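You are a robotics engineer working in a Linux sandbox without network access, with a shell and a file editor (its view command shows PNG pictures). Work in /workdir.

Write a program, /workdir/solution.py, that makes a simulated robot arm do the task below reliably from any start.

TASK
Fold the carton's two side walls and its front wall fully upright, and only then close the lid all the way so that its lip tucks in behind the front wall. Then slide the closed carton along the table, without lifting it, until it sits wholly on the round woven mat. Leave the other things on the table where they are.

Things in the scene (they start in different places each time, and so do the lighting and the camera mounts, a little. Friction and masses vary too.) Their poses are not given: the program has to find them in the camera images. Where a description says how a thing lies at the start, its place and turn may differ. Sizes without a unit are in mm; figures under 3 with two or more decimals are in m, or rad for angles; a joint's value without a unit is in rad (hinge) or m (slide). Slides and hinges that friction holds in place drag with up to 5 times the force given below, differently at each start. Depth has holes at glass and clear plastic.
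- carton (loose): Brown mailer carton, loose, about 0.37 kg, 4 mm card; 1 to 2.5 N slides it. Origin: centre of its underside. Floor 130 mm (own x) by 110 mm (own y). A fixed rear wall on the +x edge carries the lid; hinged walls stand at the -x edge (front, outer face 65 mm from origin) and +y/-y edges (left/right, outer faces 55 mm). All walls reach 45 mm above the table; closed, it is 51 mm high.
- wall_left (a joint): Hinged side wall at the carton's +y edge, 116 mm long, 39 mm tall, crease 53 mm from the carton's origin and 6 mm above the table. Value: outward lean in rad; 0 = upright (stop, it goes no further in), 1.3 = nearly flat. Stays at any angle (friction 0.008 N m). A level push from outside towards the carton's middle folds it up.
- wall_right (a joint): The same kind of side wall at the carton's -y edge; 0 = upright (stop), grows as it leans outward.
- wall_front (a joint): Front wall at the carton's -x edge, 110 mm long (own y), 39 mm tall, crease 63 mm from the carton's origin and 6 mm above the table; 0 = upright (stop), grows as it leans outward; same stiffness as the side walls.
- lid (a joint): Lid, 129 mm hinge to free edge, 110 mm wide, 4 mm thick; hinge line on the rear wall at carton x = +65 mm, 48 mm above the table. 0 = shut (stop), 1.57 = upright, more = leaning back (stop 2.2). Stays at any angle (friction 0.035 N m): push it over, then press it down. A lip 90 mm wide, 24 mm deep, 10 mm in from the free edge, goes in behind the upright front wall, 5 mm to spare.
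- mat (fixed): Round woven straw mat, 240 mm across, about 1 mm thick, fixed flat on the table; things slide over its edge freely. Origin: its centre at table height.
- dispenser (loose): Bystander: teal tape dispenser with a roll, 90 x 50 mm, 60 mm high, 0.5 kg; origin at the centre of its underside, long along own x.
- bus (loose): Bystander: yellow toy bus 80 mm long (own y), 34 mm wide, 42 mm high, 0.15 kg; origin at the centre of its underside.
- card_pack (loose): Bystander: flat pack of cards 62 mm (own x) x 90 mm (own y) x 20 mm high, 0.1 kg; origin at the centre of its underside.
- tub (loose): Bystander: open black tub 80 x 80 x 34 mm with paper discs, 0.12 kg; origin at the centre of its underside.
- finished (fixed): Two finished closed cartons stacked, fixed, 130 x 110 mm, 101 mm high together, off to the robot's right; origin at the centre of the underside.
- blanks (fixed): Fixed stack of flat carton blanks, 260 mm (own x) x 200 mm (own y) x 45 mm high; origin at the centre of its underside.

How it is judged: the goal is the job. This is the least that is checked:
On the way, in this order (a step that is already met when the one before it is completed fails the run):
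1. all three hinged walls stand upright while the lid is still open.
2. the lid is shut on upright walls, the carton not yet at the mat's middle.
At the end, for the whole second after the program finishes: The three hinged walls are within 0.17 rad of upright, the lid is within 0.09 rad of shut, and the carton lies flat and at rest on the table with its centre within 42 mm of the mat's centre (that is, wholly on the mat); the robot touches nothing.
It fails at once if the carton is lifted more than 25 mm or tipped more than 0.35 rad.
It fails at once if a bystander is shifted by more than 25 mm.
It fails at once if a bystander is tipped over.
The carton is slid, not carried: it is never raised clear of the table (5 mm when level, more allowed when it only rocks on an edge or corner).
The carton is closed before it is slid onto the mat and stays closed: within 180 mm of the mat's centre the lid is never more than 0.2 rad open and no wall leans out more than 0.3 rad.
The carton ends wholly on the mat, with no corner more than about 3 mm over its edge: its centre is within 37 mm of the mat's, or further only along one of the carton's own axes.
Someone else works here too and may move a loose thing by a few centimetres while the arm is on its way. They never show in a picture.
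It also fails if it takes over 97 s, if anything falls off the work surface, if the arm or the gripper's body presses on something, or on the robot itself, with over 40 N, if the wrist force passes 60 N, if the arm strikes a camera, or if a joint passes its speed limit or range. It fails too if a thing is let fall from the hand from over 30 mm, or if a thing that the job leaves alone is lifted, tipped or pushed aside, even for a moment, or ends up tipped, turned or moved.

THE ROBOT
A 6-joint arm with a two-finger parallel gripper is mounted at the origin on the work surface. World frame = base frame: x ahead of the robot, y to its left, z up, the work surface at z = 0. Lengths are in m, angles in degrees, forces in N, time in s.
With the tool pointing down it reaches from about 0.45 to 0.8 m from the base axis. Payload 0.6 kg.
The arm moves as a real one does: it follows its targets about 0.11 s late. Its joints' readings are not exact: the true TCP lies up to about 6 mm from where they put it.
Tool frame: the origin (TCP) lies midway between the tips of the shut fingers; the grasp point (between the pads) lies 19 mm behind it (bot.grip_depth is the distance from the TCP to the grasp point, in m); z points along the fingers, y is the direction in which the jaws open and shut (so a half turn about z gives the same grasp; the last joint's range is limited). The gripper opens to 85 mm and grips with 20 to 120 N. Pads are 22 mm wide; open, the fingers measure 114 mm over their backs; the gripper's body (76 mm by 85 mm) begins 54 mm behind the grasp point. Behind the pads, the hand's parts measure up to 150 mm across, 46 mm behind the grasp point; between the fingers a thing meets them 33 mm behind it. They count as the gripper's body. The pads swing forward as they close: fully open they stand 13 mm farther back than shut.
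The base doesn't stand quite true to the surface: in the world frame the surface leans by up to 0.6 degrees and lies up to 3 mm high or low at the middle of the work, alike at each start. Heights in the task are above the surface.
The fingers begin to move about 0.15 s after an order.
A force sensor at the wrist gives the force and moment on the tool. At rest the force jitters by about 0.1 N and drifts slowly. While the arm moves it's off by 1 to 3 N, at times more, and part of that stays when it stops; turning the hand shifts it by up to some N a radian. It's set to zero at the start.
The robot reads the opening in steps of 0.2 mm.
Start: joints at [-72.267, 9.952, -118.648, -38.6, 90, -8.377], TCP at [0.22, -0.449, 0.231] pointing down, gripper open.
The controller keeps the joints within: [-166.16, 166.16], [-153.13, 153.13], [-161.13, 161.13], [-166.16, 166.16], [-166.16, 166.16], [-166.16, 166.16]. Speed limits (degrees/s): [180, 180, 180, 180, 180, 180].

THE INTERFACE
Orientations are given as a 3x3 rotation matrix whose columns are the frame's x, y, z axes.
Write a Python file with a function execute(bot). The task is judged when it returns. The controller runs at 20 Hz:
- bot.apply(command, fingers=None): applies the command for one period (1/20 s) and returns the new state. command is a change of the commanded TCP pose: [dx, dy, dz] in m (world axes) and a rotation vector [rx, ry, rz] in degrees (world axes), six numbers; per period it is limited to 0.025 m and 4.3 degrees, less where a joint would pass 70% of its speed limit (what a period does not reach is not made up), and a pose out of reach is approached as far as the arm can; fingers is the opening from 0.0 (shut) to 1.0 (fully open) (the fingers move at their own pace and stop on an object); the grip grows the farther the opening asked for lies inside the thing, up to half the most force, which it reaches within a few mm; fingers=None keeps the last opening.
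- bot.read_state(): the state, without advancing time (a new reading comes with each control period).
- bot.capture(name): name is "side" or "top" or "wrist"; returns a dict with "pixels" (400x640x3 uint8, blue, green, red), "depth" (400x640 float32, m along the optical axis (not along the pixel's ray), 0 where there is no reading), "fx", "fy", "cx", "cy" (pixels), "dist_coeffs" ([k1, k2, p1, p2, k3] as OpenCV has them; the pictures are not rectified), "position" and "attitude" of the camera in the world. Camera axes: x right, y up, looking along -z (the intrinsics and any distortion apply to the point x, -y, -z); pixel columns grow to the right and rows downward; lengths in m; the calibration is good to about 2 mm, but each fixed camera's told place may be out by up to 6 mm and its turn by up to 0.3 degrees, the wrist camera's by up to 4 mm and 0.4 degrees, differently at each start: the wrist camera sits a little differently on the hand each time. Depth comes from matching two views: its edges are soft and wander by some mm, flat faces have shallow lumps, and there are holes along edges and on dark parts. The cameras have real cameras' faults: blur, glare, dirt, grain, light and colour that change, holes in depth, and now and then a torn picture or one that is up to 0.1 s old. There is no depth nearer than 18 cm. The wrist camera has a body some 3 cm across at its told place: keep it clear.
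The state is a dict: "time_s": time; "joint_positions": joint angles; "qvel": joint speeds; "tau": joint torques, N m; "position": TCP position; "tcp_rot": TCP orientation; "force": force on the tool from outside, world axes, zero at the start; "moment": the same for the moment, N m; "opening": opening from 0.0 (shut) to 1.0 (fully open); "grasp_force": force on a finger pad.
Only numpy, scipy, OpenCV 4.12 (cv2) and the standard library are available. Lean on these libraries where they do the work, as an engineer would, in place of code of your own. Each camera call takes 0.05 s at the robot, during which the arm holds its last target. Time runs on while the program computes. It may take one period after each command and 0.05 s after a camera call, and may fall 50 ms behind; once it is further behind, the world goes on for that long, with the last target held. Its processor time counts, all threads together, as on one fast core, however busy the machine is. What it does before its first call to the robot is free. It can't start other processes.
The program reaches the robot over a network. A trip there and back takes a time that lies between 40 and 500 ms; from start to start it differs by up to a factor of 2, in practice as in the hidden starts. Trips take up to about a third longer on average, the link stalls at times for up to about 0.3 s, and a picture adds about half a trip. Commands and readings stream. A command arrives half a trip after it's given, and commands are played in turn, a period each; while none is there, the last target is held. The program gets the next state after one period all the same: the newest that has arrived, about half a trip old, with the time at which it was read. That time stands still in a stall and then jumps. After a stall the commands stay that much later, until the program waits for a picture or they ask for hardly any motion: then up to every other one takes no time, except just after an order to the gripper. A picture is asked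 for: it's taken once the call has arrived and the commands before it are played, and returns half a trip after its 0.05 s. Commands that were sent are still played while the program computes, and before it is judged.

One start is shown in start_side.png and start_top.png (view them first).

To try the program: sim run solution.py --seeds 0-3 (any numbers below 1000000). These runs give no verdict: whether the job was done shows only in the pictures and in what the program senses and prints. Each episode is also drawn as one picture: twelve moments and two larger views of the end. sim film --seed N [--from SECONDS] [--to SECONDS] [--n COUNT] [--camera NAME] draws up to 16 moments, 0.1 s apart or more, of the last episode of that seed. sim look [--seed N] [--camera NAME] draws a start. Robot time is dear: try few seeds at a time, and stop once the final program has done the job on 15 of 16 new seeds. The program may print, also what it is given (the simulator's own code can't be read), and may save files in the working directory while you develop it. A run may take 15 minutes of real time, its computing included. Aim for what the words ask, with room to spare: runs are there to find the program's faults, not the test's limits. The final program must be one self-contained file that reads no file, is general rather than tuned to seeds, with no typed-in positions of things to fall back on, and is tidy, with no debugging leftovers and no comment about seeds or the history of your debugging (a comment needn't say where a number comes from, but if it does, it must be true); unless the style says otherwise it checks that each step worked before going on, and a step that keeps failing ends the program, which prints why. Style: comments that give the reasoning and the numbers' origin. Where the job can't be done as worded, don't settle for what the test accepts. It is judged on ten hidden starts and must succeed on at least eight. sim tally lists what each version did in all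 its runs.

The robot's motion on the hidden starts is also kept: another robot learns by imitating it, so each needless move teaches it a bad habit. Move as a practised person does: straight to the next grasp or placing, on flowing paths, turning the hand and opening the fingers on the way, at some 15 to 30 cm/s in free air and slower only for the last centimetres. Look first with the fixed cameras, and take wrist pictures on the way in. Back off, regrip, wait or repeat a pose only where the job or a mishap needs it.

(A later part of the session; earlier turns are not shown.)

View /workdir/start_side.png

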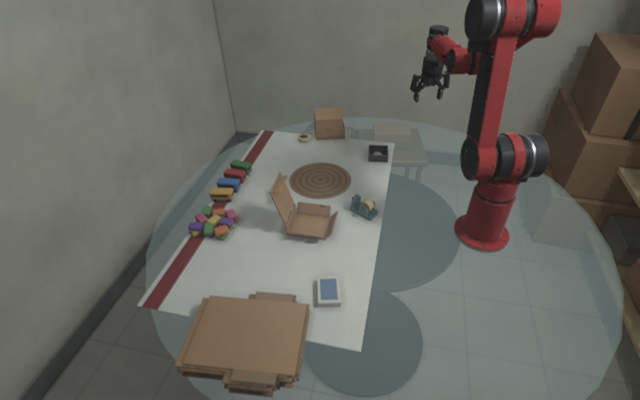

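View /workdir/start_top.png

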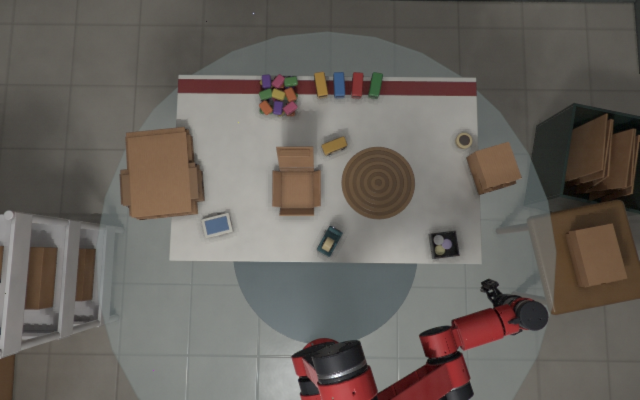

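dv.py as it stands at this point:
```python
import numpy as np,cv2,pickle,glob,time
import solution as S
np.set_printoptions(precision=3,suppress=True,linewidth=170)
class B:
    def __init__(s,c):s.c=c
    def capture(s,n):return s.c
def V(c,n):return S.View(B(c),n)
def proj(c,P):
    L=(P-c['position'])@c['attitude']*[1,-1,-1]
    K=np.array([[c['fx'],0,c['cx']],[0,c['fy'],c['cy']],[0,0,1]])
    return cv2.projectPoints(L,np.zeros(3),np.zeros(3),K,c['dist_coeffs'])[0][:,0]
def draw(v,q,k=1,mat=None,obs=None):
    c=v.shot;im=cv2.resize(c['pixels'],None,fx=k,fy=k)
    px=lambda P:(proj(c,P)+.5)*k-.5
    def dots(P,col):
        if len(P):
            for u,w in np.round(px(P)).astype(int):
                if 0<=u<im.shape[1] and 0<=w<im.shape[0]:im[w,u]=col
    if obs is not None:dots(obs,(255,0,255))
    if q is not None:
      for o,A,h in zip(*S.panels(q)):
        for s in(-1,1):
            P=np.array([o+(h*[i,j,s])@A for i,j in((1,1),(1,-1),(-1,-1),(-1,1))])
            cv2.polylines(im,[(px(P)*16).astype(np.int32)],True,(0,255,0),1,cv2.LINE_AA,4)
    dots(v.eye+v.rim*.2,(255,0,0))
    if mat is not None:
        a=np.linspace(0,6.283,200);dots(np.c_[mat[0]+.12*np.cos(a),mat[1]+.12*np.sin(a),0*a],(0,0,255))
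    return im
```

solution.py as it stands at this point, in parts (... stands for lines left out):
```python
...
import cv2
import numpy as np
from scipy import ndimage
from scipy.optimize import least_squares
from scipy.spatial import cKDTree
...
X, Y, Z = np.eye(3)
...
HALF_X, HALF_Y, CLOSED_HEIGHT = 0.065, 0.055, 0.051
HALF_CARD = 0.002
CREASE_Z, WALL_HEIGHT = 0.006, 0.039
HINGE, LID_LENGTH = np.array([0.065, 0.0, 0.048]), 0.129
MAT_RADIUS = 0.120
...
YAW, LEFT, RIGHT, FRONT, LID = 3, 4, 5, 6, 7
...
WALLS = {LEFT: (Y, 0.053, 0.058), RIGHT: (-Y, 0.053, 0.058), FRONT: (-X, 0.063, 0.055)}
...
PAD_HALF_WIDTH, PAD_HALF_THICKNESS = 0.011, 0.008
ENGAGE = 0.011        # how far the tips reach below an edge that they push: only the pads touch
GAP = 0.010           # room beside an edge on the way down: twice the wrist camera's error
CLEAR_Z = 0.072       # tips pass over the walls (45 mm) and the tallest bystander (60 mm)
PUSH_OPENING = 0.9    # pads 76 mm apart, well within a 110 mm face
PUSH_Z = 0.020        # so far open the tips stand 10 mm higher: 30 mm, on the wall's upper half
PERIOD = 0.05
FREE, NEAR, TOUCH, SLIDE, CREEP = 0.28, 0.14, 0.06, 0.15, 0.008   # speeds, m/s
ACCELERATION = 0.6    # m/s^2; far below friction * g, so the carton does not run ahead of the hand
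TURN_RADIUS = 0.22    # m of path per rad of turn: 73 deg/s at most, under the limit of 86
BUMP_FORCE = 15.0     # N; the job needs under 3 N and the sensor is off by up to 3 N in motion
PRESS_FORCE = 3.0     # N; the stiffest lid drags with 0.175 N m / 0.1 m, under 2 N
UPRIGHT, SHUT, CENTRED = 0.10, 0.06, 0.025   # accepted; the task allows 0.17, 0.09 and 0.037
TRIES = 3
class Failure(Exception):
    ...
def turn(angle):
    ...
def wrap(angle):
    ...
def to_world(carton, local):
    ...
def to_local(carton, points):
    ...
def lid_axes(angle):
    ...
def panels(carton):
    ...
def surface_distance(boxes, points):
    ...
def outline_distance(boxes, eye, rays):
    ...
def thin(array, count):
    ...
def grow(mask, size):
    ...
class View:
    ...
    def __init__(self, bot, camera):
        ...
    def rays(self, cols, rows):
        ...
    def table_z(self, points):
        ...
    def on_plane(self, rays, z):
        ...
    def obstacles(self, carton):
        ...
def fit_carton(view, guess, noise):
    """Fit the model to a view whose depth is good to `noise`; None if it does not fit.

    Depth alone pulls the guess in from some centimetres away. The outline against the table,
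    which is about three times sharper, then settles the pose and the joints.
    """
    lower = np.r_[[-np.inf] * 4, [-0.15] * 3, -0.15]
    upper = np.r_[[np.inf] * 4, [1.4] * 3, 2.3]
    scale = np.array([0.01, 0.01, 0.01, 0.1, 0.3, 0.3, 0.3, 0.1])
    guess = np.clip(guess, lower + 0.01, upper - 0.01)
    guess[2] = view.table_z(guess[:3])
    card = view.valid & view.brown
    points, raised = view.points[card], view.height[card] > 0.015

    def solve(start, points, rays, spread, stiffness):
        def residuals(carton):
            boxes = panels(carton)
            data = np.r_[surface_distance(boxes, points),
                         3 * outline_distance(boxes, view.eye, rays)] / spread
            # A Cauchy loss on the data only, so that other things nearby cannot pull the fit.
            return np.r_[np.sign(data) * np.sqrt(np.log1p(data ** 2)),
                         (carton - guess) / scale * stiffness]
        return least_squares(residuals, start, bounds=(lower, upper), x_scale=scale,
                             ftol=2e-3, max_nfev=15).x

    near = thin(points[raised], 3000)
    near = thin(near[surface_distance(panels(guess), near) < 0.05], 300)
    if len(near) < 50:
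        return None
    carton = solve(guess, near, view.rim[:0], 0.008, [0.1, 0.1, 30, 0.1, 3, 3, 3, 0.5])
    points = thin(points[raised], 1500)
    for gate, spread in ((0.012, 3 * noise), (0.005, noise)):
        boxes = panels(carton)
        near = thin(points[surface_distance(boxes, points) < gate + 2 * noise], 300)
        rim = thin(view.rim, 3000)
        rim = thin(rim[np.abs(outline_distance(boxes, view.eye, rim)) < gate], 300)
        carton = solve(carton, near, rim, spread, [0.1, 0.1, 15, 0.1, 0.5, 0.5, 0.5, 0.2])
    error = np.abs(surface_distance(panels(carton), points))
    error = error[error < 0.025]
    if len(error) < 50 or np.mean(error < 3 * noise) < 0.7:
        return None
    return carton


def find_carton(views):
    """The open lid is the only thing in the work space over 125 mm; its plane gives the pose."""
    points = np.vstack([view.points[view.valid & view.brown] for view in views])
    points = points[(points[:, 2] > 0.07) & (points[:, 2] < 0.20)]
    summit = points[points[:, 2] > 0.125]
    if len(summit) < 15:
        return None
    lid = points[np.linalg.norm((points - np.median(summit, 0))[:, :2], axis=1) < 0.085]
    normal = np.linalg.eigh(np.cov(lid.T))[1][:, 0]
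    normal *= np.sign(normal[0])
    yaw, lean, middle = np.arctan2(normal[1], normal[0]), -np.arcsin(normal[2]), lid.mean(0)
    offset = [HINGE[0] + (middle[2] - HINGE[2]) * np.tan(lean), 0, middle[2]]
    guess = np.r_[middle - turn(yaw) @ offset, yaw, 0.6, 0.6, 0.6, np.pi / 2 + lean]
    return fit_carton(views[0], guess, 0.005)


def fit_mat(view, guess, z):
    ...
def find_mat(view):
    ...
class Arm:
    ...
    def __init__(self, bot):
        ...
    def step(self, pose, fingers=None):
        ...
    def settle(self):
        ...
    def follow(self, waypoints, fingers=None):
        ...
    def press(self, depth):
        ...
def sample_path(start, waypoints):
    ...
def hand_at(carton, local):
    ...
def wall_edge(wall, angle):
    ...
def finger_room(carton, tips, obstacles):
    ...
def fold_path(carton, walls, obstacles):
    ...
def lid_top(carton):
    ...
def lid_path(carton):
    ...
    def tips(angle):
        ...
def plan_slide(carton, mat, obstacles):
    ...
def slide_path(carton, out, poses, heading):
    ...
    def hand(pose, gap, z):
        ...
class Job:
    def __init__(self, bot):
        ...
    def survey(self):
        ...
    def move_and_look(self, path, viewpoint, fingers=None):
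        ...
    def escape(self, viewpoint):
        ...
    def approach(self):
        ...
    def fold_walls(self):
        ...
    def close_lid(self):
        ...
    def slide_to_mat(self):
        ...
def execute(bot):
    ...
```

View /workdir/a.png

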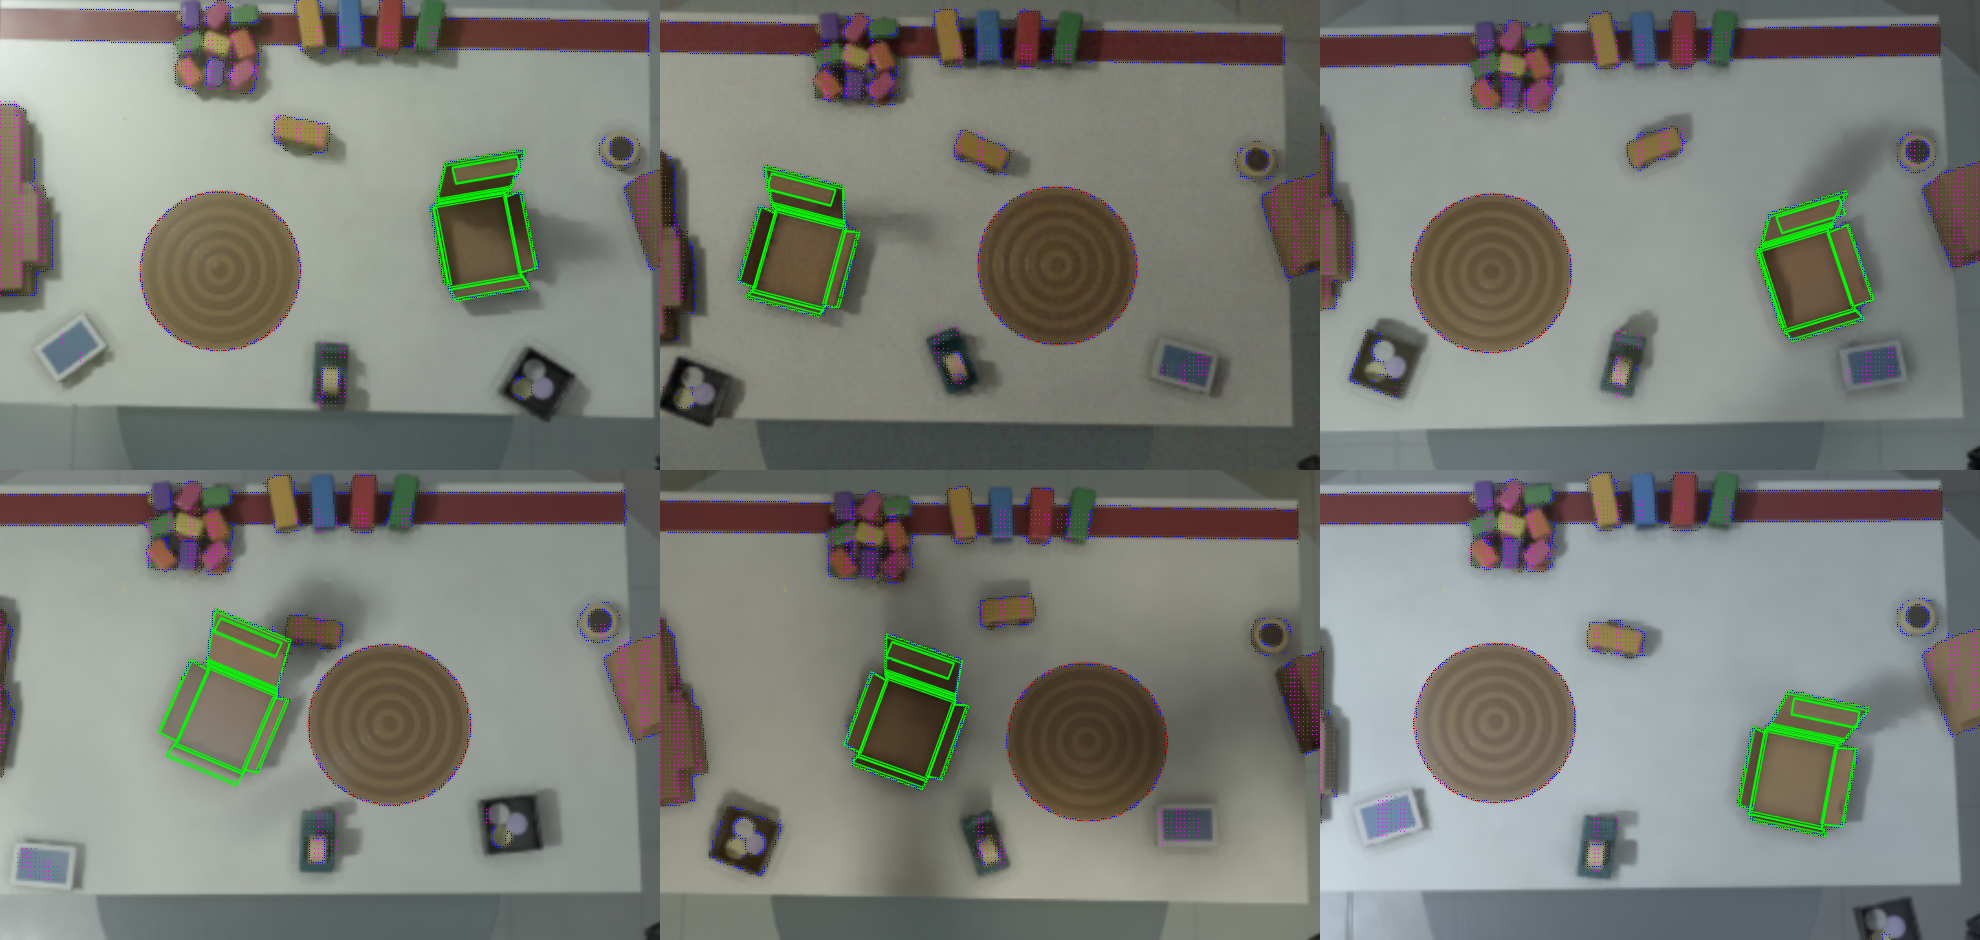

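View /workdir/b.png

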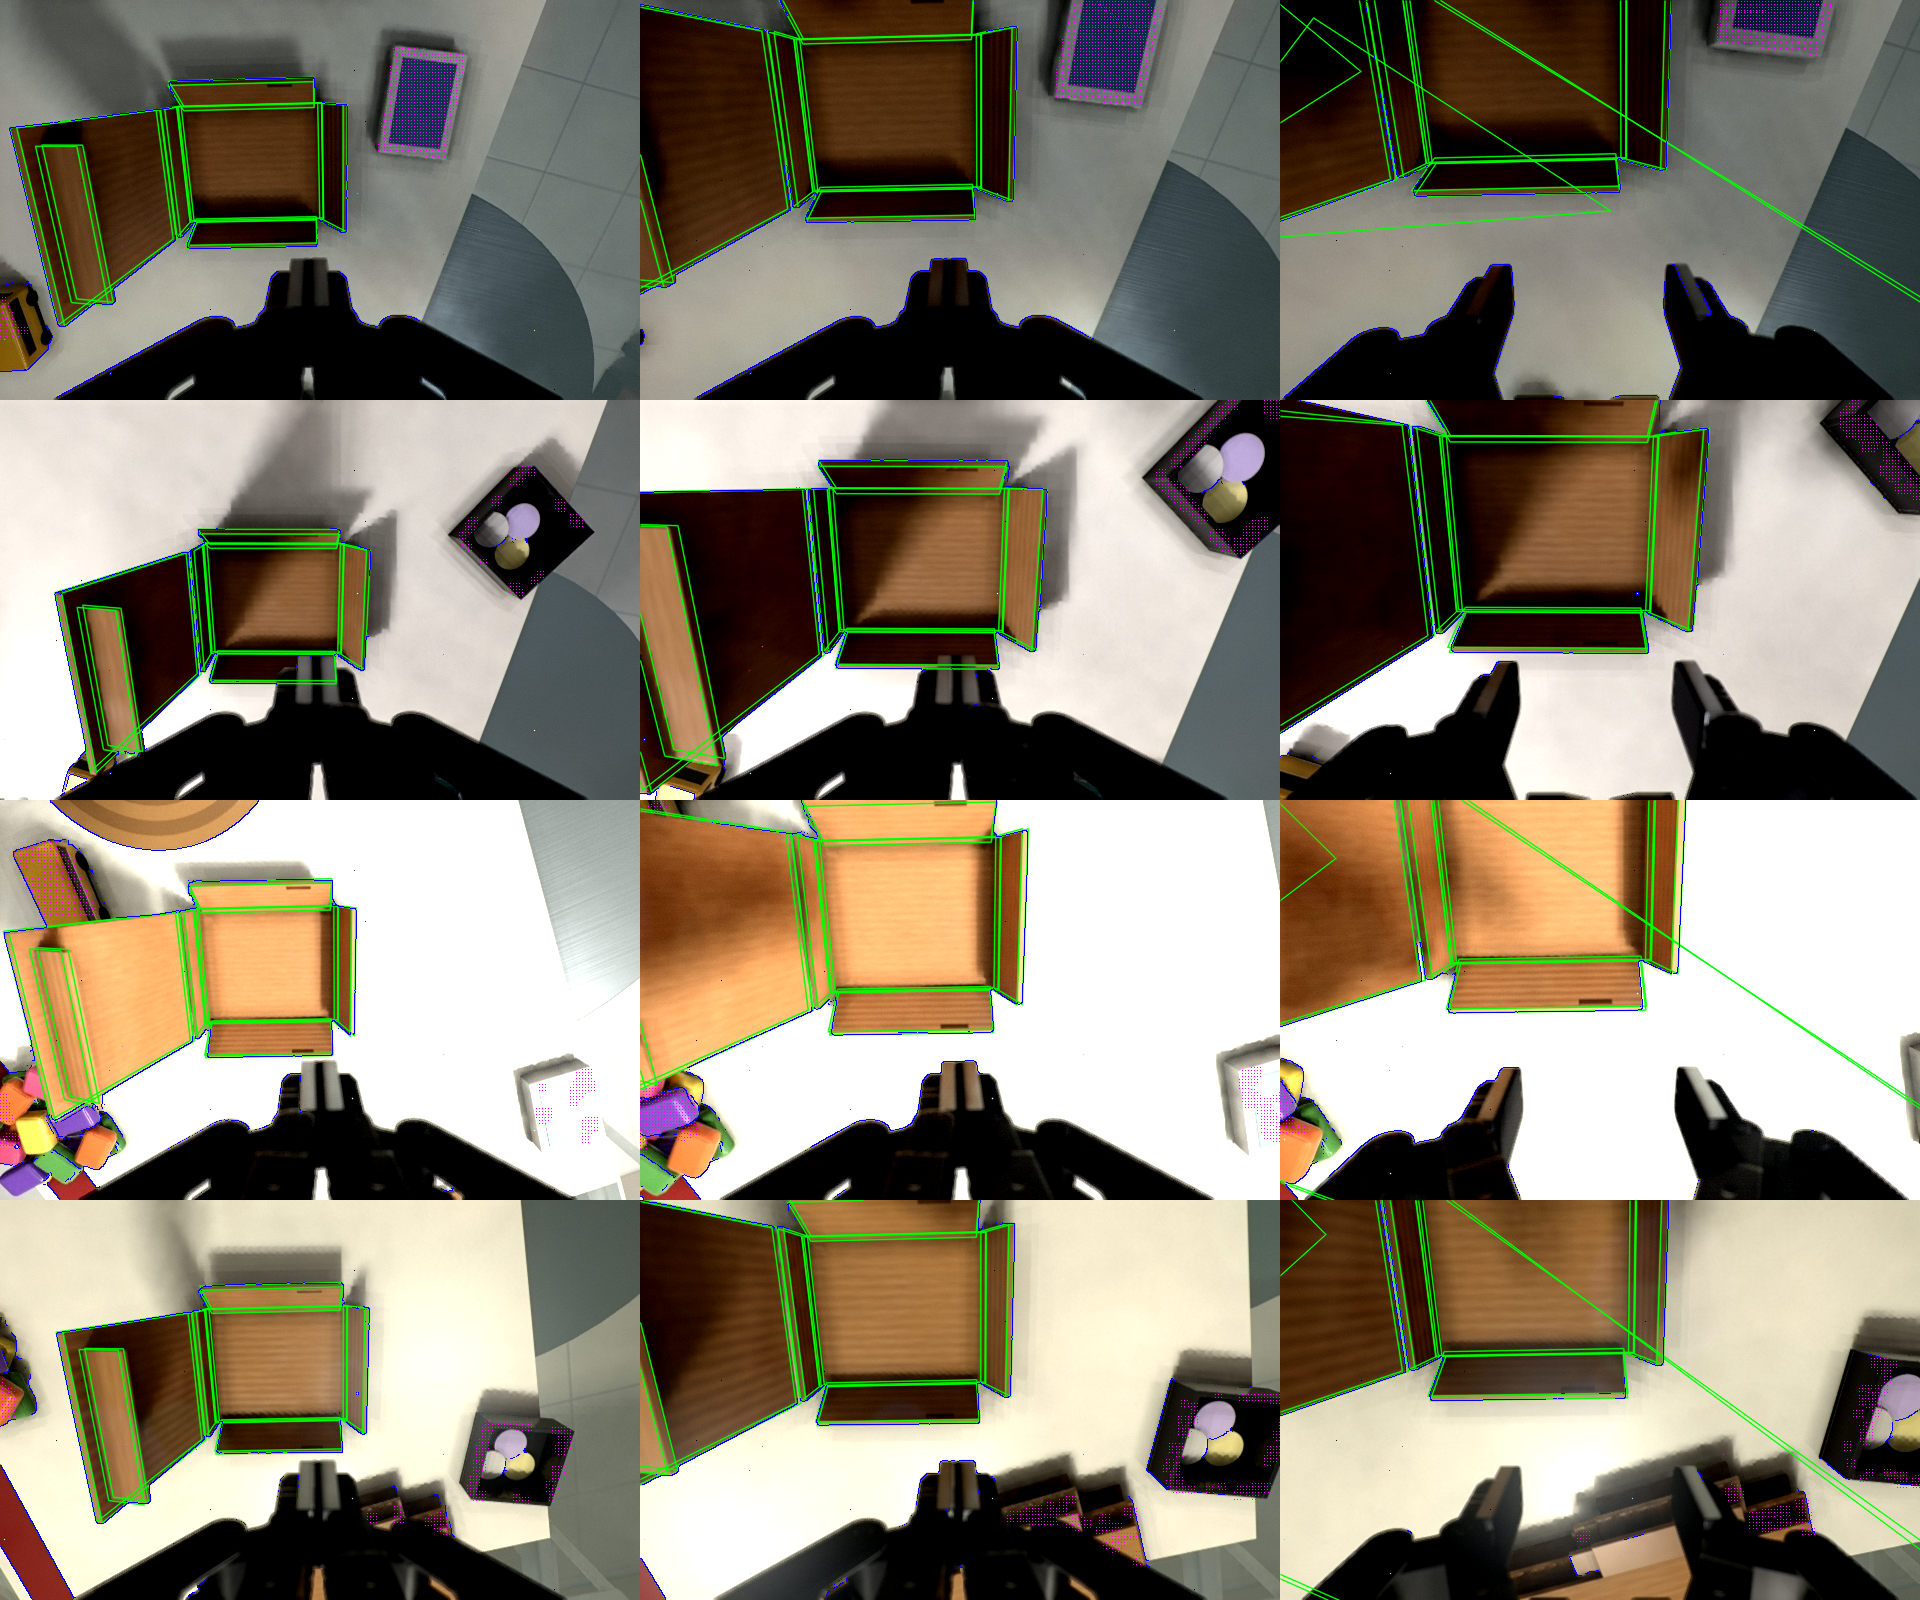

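```bash
cd /workdir; python3 - <<'E'
s=open('solution.py').read()
s=s.replace("view.points[view.valid & view.brown] for view in views","view.points[view.valid] for view in views")
s=s.replace("""    card = view.valid & view.brown
    points, raised = view.points[card], view.height[card] > 0.015
""","""    points = view.points[view.valid & view.brown & (view.height > 0.015)]
""").replace("thin(points[raised], 3000)","thin(points, 3000)").replace("thin(points[raised], 1500)","thin(points, 1500)")
s=s.replace("""    return fit_carton(views[0], guess, 0.005)
""","""    fits = (fit_carton(view, guess, 0.005) for view in views)
    return next((fit for fit in fits if fit is not None), None)
""")
open('solution.py','w').write(s)
E
cat > hook.py <<'E'

import pickle as _p, time as _t
np.set_printoptions(precision=3,suppress=True,linewidth=170)
_ex=execute; _L={'log':[],'shots':[],'fits':[],'plans':[]}
class _B:
    def __init__(s,b): s.b=b
    def read_state(s): return s.b.read_state()
    def apply(s,c,f=None):
        r=s.b.apply(c,f); _L['log'].append((np.array(c),f,r)); return r
    def capture(s,n):
        r=s.b.capture(n); _L['shots'].append((n,r,len(_L['log']))); return r
_fc=fit_carton
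def fit_carton(v,g,n):
    r=_fc(v,g,n); _L['fits'].append(([i for i,x in enumerate(_L['shots']) if x[1] is v.shot][0],g.copy(),None if r is None else r.copy()))
    print('t%.1f'%(_L['log'][-1][2]['time_s'] if _L['log'] else 0),r,'' if r is None else 'd mm %s yaw %.3f'%(np.round(to_local(g,r[:3])*1000,1),r[3]-g[3])); return r
_fm=fit_mat
def fit_mat(*a):
    r=_fm(*a); print('  mat',r); return r
_ps=plan_slide
def plan_slide(c,m,o):
    r=_ps(c,m,o); _L['plans'].append((c.copy(),m,o,r)); return r
_pr=Arm.press
def _press(s,*a):
    z=s.pose[2];r=_pr(s,*a); print('  press',r,'from %.4f to %.4f read %.4f'%(z,s.pose[2],s.state['position'][2])); return r
Arm.press=_press
def execute(bot):
    try: _ex(_B(bot))
    finally:
        n='/workdir/data/r%d.pkl'%(_t.time()*1000); print(n); _p.dump(_L,open(n,'wb'))
E
cat solution.py hook.py > dbg.py; sim run dbg.py --seeds 0-1
```

```text
seed 0: ran (25.92 s)
  peaks (forces smoothed over 0.04 s; joint_speed as a share of its limit): {'wrist_N': 18.93, 'joint_speed': 0.33}
  printed:
    t0.0 [ 0.581  0.107 -0.007 -0.403  0.719  0.6    0.6    1.958] d mm [-8.8 -1.6 -6.6] yaw 0.027
      mat [ 0.573 -0.135]
    t4.5 [ 0.572  0.111 -0.003 -0.406  0.587  0.606  0.289  1.91 ] d mm [-10.   -0.4  -3.5] yaw -0.003
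    t12.5 [ 0.582  0.111 -0.002 -0.412 -0.013 -0.057  0.028  1.935] d mm [3.5 2.  1.1] yaw -0.006
      press True from 0.0527 to 0.0427 read 0.0466
    t18.5 [ 0.58   0.112 -0.003 -0.42  -0.013  0.017  0.029 -0.003] d mm [-2.5  0.6 -1. ] yaw -0.008
    t24.1 [ 0.577 -0.121 -0.001  0.049 -0.032  0.288  0.731 -0.004] d mm [ 4.7 13.3  2.3] yaw -0.031
      mat [ 0.566 -0.13 ]
    done: the closed carton is 14 mm from the mat's centre
    /workdir/data/r1799217941316.pkl
seed 1: ran (25.31 s)
  peaks (forces smoothed over 0.04 s; joint_speed as a share of its limit): {'wrist_N': 17.5, 'joint_speed': 0.27}
  printed:
    t0.0 [ 0.524 -0.263  0.004  0.275  0.255  0.68   0.459  1.734] d mm [  0.  -10.9   4.1] yaw 0.074
      mat [0.546 0.208]
    t3.1 [ 0.531 -0.269 -0.001  0.274  0.31   0.608  0.526  1.75 ] d mm [ 4.7 -8.  -1.4] yaw -0.002
    t11.0 [ 0.543 -0.267 -0.     0.277 -0.013 -0.022  0.026  1.735] d mm [6.6 0.2 1.3] yaw 0.003
      press True from 0.0549 to 0.0461 read 0.0498
    t16.5 [ 0.541 -0.268 -0.001  0.279  0.082 -0.016  0.038  0.002] d mm [-2.2 -0.4 -1.1] yaw 0.002
    t23.6 [ 0.543  0.216 -0.005  0.312  0.306  0.243  0.329  0.006] d mm [-0.2  8.9 -4. ] yaw 0.033
      mat [0.549 0.201]
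    done: the closed carton is 16 mm from the mat's centre
    /workdir/data/r1799217941289.pkl
seed 0 drawn, picture: /workdir/pics/film_12_0.png
seed 1 drawn, picture: /workdir/pics/film_12_1.png
2 run
```

```bash
cd /workdir; cat > rv.py <<'E'
from dv import *
import sys
rows=[]
fs=sorted(glob.glob('data/r*.pkl'))
fs=fs[-int(sys.argv[1]):] if sys.argv[1].isdigit() else sys.argv[1:]
for f in fs:
    L=pickle.load(open(f,'rb'));r=[]
    for i,g,q in L['fits']:
        n,c,_=L['shots'][i]
        if n=='wrist':r.append(draw(V(c,n),q))
    r=(r+[r[0]*0]*4)[:4]
    cv2.putText(r[0],f[-10:],(5,20),0,.7,(0,0,255),2)
    rows.append(np.hstack(r))
cv2.imwrite('a.png',cv2.resize(np.vstack(rows),None,fx=.78,fy=.78,interpolation=cv2.INTER_AREA))
E
python3 rv.py 2
cat > lg.py <<'E'
from dv import *
import sys
L=pickle.load(open(sys.argv[1],'rb'));p=L['log'][0][2]['position'].copy()
for i,(c,f,s) in enumerate(L['log']):
    p=p+c[:3]
    if float(sys.argv[2])<s['time_s']<float(sys.argv[3]) and i%int(sys.argv[4])==0:print('%.2f'%s['time_s'],(p*1000).round(1),(s['position']*1000).round(1),'v%.0f'%(np.linalg.norm(c[:3])*2e4),s['force'].round(1),'%.2f'%s['opening'])
E
python3 lg.py data/r1799217941316.pkl 4 19 2
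```

View /workdir/a.png

View /workdir/pics/film_12_0.png

```text
4.08 [538.9 145.7 133.9] [515.4 128.1 167.7] v131 [ 0.4 -0.5  0.6] 0.00
4.17 [543.6 148.8 127.4] [522.8 133.5 158.3] v70 [ 0.1 -0.9  0.4] 0.00
4.27 [545.1 149.9 125.2] [530.5 138.8 147. ] v17 [ 0.7 -0.7  0.1] 0.00
4.38 [545.2 150.  125. ] [537.9 144.3 134.6] v0 [ 0.3  0.4 -0.5] 0.00
4.46 [545.2 150.  125. ] [541.8 147.1 128.6] v0 [ 1.   0.1 -0.8] 0.00
4.89 [545.  148.9 124.6] [545.6 148.9 126.5] v19 [ 0.3 -0.3 -0.2] 0.00
4.99 [543.9 143.6 122.1] [545.6 148.8 126.3] v74 [ 0.3 -0.4 -0. ] 0.00
5.09 [541.7 132.9 117.2] [545.7 148.9 126.3] v135 [ 0.1 -0.1 -0.3] 0.00
5.18 [538.3 116.8 109.8] [546.1 147.3 126.1] v195 [ 0.3 -0.2  0.3] 0.00
5.29 [533.9  95.6 100.1] [544.2 140.4 122.5] v252 [ 0.7 -0.3 -0.2] 0.00
5.36 [529.2  73.1  89.7] [542.8 134.2 119.6] v243 [0.4 0.9 0.7] 0.00
5.49 [525.5  55.3  81.5] [538.8 113.1 110.1] v184 [ 0.4 -0.1  0.7] 0.00
5.58 [522.9  42.7  74.9] [535.   93.6 101.2] v134 [-0.  -0.2  0.5] 0.00
5.70 [521.2  34.5  67.6] [529.4  68.4  89.4] v105 [ 0.3 -0.9 -0.1] 0.00
5.79 [520.1  29.6  59.4] [526.2  52.8  82.2] v96 [ 0.5 -1.5  0.2] 0.00
5.89 [519.7  27.3  49. ] [524.1  40.5  75.6] v111 [ 0.3 -1.4  0.5] 0.00
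5.99 [519.6  27.   36.4] [522.6  32.5  68.4] v129 [0.8 0.1 0.2] 0.00
6.09 [519.9  27.7  26.6] [521.9  27.8  60. ] v85 [ 0.6 -0.3 -0. ] 0.00
6.17 [521.3  31.   22.8] [521.7  25.8  51.5] v50 [ 0.1 -0.6  1. ] 0.00
6.29 [523.6  36.3  23.3] [520.4  25.3  36.7] v59 [-0.3 -0.9 -0.1] 0.00
6.38 [525.7  41.2  25.7] [519.9  25.8  27.6] v60 [ 0.1 -1.  -0.8] 0.00
6.49 [527.9  46.3  28.1] [521.8  29.8  24. ] v60 [-0.1 -0.4 -1.1] 0.00
6.58 [530.2  51.6  29.4] [524.5  34.2  25.1] v60 [-0.1 -0.3  0.6] 0.00
6.69 [532.5  57.1  30.1] [526.5  40.4  27. ] v60 [ 0.8 -0.7  0.3] 0.00
6.78 [534.2  61.   30.9] [528.5  44.9  29.1] v34 [-0.  -0.8  0. ] 0.00
6.89 [534.1  60.7  35. ] [531.1  51.1  30.7] v56 [ 0.5 -0.9  0.8] 0.00
6.99 [533.1  58.4  44.5] [532.9  56.1  31.1] v110 [-0.4 -1.3  0.2] 0.00
7.09 [531.8  56.6  54.6] [533.5  59.5  31.8] v96 [-0.3 -0.2 -1.1] 0.00
7.18 [529.8  57.8  61.8] [533.8  59.5  36.3] v72 [ 0.2 -0.  -0.9] 0.00
7.29 [526.6  63.1  66.6] [534.   57.7  47.6] v84 [-0.  -0.5 -0.4] 0.00
7.38 [522.4  72.   68.4] [533.3  56.3  57. ] v106 [ 0.7 -0.6  0.5] 0.00
7.49 [516.9  85.2  68.6] [530.7  57.3  64.3] v158 [ 0.5 -0.7  0.6] 0.00
7.59 [509.1 103.6  68.6] [527.   63.1  68.3] v211 [ 0.6 -0.6  0. ] 0.00
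7.69 [501.2 122.2  68.6] [522.1  72.6  69.3] v192 [ 0.4 -0.6  0.3] 0.00
7.79 [495.5 135.7  68.1] [515.8  86.7  69.1] v132 [ 0.7 -0.5  0. ] 0.00
7.88 [491.9 144.4  65.6] [509.5 101.9  69.2] v89 [0.6 0.3 0.3] 0.00
7.98 [489.5 150.2  60.4] [501.1 121.6  69. ] v82 [-0.4 -0.  -0.1] 0.00
8.09 [488.2 153.1  52.4] [495.4 135.9  68.7] v89 [-0.1  0.6  0.2] 0.00
8.19 [488.  153.6  41.4] [492.9 144.2  67. ] v117 [0.4 0.3 0.8] 0.00
8.27 [488.9 153.2  32. ] [490.9 148.3  62.8] v81 [0.3 0.1 0.3] 0.00
8.39 [492.4 151.7  28.6] [489.2 151.8  52.3] v51 [ 0.1 -0.2  0.7] 0.00
8.49 [497.7 149.4  28.8] [488.  152.   40.9] v60 [ 0.2 -0.   0. ] 0.00
8.59 [503.1 147.1  29.9] [488.  151.8  31.6] v60 [-0.1 -0.1 -1.3] 0.00
8.69 [508.6 144.8  30.4] [492.4 150.5  29.3] v59 [-0.1 -0.3 -0.4] 0.00
8.79 [512.2 143.2  31.1] [498.6 148.5  30.4] v30 [ 0.2 -0.2  0.4] -0.00
8.88 [511.5 143.5  36.1] [503.6 146.2  31.2] v67 [-0.1 -0.1 -0.2] -0.00
8.97 [509.  144.6  46.4] [507.7 144.5  31.3] v116 [-2.   0.4  0.6] -0.00
9.10 [507.5 146.1  56.1] [511.5 142.2  32.2] v89 [-0.2  0.3 -0.9] -0.00
9.18 [509.1 148.8  62.7] [511.3 141.9  35.7] v72 [ 0.5 -0.3 -0.9] 0.00
9.29 [514.5 153.2  67.1] [510.3 142.9  48.1] v88 [ 0.7 -0.5 -0.4] 0.00
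9.39 [523.3 159.   68.5] [509.6 144.6  57.8] v114 [-0.2 -0.4  0.5] 0.00
9.45 [536.5 167.2  68.6] [509.3 146.1  61.5] v170 [-0.2 -0.5  0.4] 0.00
9.60 [554.4 178.3  68.6] [516.2 152.6  68. ] v221 [ 0.7 -0.9  0.9] 0.00
9.68 [571.8 189.1  68.6] [523.1 157.1  70.1] v193 [ 0.1 -0.8  0.7] 0.00
9.77 [584.5 197.   68.4] [531.8 162.7  69.9] v134 [-0.8 -0.5  0.1] 0.00
9.89 [593.2 202.4  66.6] [551.8 175.2  69.6] v97 [-0.6 -0.5 -0.2] 0.00
9.98 [599.4 206.2  62.3] [567.6 185.   69.6] v82 [ 0.1  0.5 -0.5] 0.00
10.09 [603.  208.5  55.5] [582.1 194.2  69.1] v83 [1.  0.1 0.3] 0.00
10.19 [604.4 209.3  45.7] [591.6 200.1  67.6] v108 [0.5 0.5 0.4] 0.00
10.29 [604.5 209.3  33.3] [598.2 204.2  63.7] v122 [ 0.6 -0.4  0.4] 0.00
10.38 [603.9 208.   25.2] [601.6 206.3  58.3] v68 [ 0.7 -0.2  0.3] 0.00
10.49 [602.1 203.8  23.1] [604.1 207.8  47.6] v53 [ 0.6 -0.6  0.4] 0.00
10.59 [599.9 198.5  24.3] [604.  207.8  35.4] v59 [ 0.8 -0.1  0.1] 0.00
10.69 [597.7 193.6  26.9] [602.8 207.3  26.1] v60 [ 0.8  0.2 -0.6] 0.00
10.79 [595.5 188.4  28.9] [602.5 203.7  24.4] v60 [-0.2 -0.6  0.2] 0.00
10.88 [593.2 183.   29.9] [600.6 199.2  24.3] v60 [ 0.4 -0.2 -0.3] 0.00
10.97 [591.2 178.3  30.6] [598.9 194.4  27.2] v45 [0.6 0.  0.1] 0.00
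11.08 [590.9 177.8  33.7] [596.9 188.6  30. ] v44 [ 0.4 -0.1 -0.2] 0.00
11.18 [591.8 179.9  42.4] [594.5 183.2  31.3] v105 [ 0.3  0.3 -0.2] 0.00
11.29 [592.9 182.4  54.5] [592.  177.8  31.6] v125 [ 0.1 -0.7 -0.4] 0.00
11.39 [593.1 182.9  66.7] [590.9 176.7  34. ] v123 [ 0.3  0.  -1. ] 0.00
11.49 [592.2 180.7  79.2] [591.3 177.4  41.5] v129 [ 0.1 -0.5 -1.6] 0.00
11.57 [590.  175.6  92.9] [592.6 179.9  51.7] v159 [ 0.5 -0.1 -0.1] 0.00
11.69 [586.6 167.6 111.3] [593.6 181.3  66.7] v218 [ 0.3 -0.6  0.5] 0.00
11.77 [582.3 157.5 134.6] [593.3 180.8  76.2] v268 [ 0.5 -0.3 -0.3] 0.00
11.88 [578.  147.5 157.8] [591.4 176.8  90.8] v244 [ 0.3 -0.5 -0.6] 0.00
11.98 [574.6 139.7 175.8] [587.3 168.9 108.5] v185 [ 0.8 -0.2 -0.7] 0.00
12.08 [572.2 134.2 188.5] [583.6 159.4 130.9] v125 [ 0.7 -0.  -0.5] 0.00
12.19 [570.9 131.1 195.6] [580.  148.7 157. ] v64 [ 0.5 -0.9  0.5] 0.00
12.28 [570.5 130.2 197.8] [576.9 141.1 174.9] v13 [ 0.4 -0.3  0.3] 0.00
12.38 [570.5 130.1 197.9] [573.9 135.4 187.6] v0 [ 0.1 -0.4  0.2] 0.00
12.49 [570.5 130.1 197.9] [571.6 131.1 196.7] v0 [0.4 0.  0.8] 0.00
12.89 [571.5 129.6 197.9] [570.6 129.1 198.6] v19 [ 0.5 -0.2 -0.1] 0.00
12.96 [576.7 126.7 198. ] [570.6 129.1 198.6] v74 [ 0.7 -0.2  0.1] 0.00
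13.09 [587.3 121.  198.1] [571.  128.9 198.9] v135 [ 0.4  0.1 -0.3] 0.00
13.18 [603.1 112.5 198.2] [573.3 128.  199.8] v195 [-0.1  0.3  0.3] 0.00
13.28 [624.2 101.1 198.4] [579.6 124.6 199.6] v253 [-0.5 -0.2 -0.4] 0.00
13.39 [647.9  88.2 198.6] [592.3 117.6 199.3] v268 [ 0.1 -0.  -0.1] 0.00
13.50 [668.2  77.3 198.7] [611.1 107.5 199.3] v216 [-0.5  0.5 -0.2] 0.00
13.59 [683.2  69.1 198.9] [631.2  96.5 199.2] v156 [ 0.4 -0.1 -0.7] 0.00
13.69 [693.3  63.7 198.5] [653.6  83.9 198.9] v103 [1.  0.  0.1] 0.00
13.79 [700.2  59.9 195.7] [672.1  73.4 198.4] v80 [ 0.3 -1.4  0.4] 0.00
13.88 [704.4  57.6 189.4] [683.8  66.9 198.1] v84 [ 0.4 -0.2 -0.1] 0.00
13.99 [705.8  56.9 178.6] [695.3  60.8 197.2] v118 [ 0.3 -0.3  1. ] 0.00
14.09 [705.8  56.9 165.9] [701.7  57.5 193.8] v124 [ 0.3 -0.4  0.9] 0.00
14.18 [704.5  57.4 157.6] [704.4  56.1 187.8] v71 [ 0.5 -0.1  0.7] 0.00
14.29 [699.9  59.5 154.8] [706.4  55.8 175.9] v61 [0.7 0.  0.6] 0.00
14.39 [692.6  62.7 155.4] [705.2  55.9 163.2] v90 [ 0.7 -0.6 -0.7] 0.00
14.49 [681.6  67.5 158.5] [702.5  56.1 155.9] v133 [ 0.5 -0.4 -0.8] 0.00
14.57 [669.  73. 161.] [699.3  57.8 154.8] v139 [ 0.8 -0.7 -0.1] 0.00
14.68 [656.2  78.5 160.5] [692.1  61.1 157.5] v140 [ 1.8 -1.2  0.8] -0.00
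14.79 [643.5  84.1 158.7] [680.5  66.4 161.2] v140 [ 1.3 -1.8  1.1] -0.00
14.88 [631.   89.6 155.9] [670.4  71.1 163.3] v140 [ 1.2 -2.2  0.7] -0.00
14.97 [618.8  94.9 151.5] [659.2  76.5 163.8] v140 [ 0.9 -0.9  2.1] -0.00
15.09 [607.3  99.9 145.4] [642.9  83.7 161.1] v140 [ 0.6 -0.   0.8] -0.00
15.19 [596.5 104.6 137.8] [630.6  89.2 158.1] v140 [ 1.6 -0.3  1.3] -0.00
15.26 [586.8 108.9 128.8] [622.7  92.8 155.4] v140 [ 0.7 -0.7  0.7] -0.00
15.39 [578.2 112.7 118.4] [607.5  99.6 147.5] v140 [ 1.  -1.   1.2] -0.00
15.47 [570.9 115.8 106.9] [598.8 103.5 141.2] v140 [ 0.6 -0.6  1.1] -0.00
15.58 [565.1 118.4  94.5] [588.6 108.2 132.2] v140 [ 0.7 -1.   1.2] -0.00
15.70 [560.9 120.2  81.3] [579.3 112.5 120.4] v140 [ 0.5 -0.2  1.6] -0.00
15.79 [558.5 121.3  68.2] [573.1 115.2 110.1] v128 [ 0.8 -0.1  0.9] -0.00
15.89 [557.6 121.6  59. ] [568.2 117.5  98.7] v80 [ 0.5 -0.2  0.9] -0.00
15.99 [557.4 121.7  53.9] [564.4 119.3  86.1] v41 [-0.3 -0.2  1.5] 0.00
16.09 [557.4 121.7  52.7] [561.4 120.4  72.9] v5 [0.3 0.3 0.7] 0.00
16.19 [557.4 121.7  52.3] [560.1 120.8  63.3] v8 [ 0.6 -0.2  0.4] 0.00
16.29 [557.4 121.7  51.5] [559.3 120.9  57.5] v8 [ 0.6 -0.   0.2] 0.00
16.39 [557.4 121.7  50.7] [559.  120.9  55.6] v8 [0.1 0.1 0.9] 0.00
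16.49 [557.4 121.7  49.9] [558.9 120.9  54.8] v8 [0.7 0.2 0.8] 0.00
16.59 [557.4 121.7  49.1] [558.6 120.8  53.6] v8 [ 0.8 -0.   0.6] -0.00
16.67 [557.4 121.7  48.3] [558.4 120.7  52.8] v8 [0.9 0.1 0.8] -0.00
16.77 [557.4 121.7  47.5] [558.2 120.7  51.8] v8 [0.8 0.1 0.8] -0.00
16.88 [557.4 121.7  46.7] [558.  120.7  50.7] v8 [ 1.3 -0.2  0.9] -0.00
16.99 [557.4 121.7  45.9] [557.9 120.7  49.7] v8 [ 1.  -0.3  0.9] -0.00
17.09 [557.4 121.7  45.1] [557.8 120.7  48.9] v8 [1.  0.  1.2] -0.00
17.18 [557.4 121.7  44.3] [557.8 120.7  48.1] v8 [0.8 0.1 0.9] -0.00
17.29 [557.4 121.7  43.5] [557.7 120.7  47.2] v8 [ 0.8 -0.2  0.8] -0.00
17.39 [557.4 121.7  42.7] [557.8 120.7  46.6] v8 [-1.6 -0.5  4.3] 0.00
17.48 [557.4 121.7  43.9] [557.9 120.7  46.5] v19 [-6.2 -0.7  9.6] 0.00
17.58 [557.4 121.7  49.8] [558.4 120.8  46.4] v74 [-6.9 -0.8 12.2] 0.00
17.68 [557.8 121.8  61.5] [558.6 120.8  46.2] v128 [-10.   -1.4  16.2] 0.00
17.79 [560.6 122.   75.1] [559.4 120.7  46.6] v142 [ 1.6 -1.1  7.4] 0.03
17.88 [567.  122.6  89.6] [556.9 120.4  47.2] v164 [ 0.6  0.  -1.2] 0.18
17.99 [575.6 123.4 105.1] [556.2 120.2  56.6] v179 [ 0.1 -0.1 -0.4] 0.38
18.07 [582.7 124.1 117.7] [558.1 120.8  67.1] v130 [-0.1  0.9  0.2] 0.51
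18.18 [586.9 124.5 125.1] [563.4 121.   83.2] v69 [-0.5 -1.1 -0.9] 0.71
18.29 [588.3 124.6 127.5] [571.8 121.7  99.5] v16 [ 0.9 -0.6  0.3] 0.88
18.38 [588.3 124.6 127.7] [578.8 122.5 111.8] v0 [1.  0.4 1.3] 0.90
18.49 [588.3 124.6 127.7] [585.1 122.9 123. ] v0 [ 0.8 -0.3  0.6] 0.90
```

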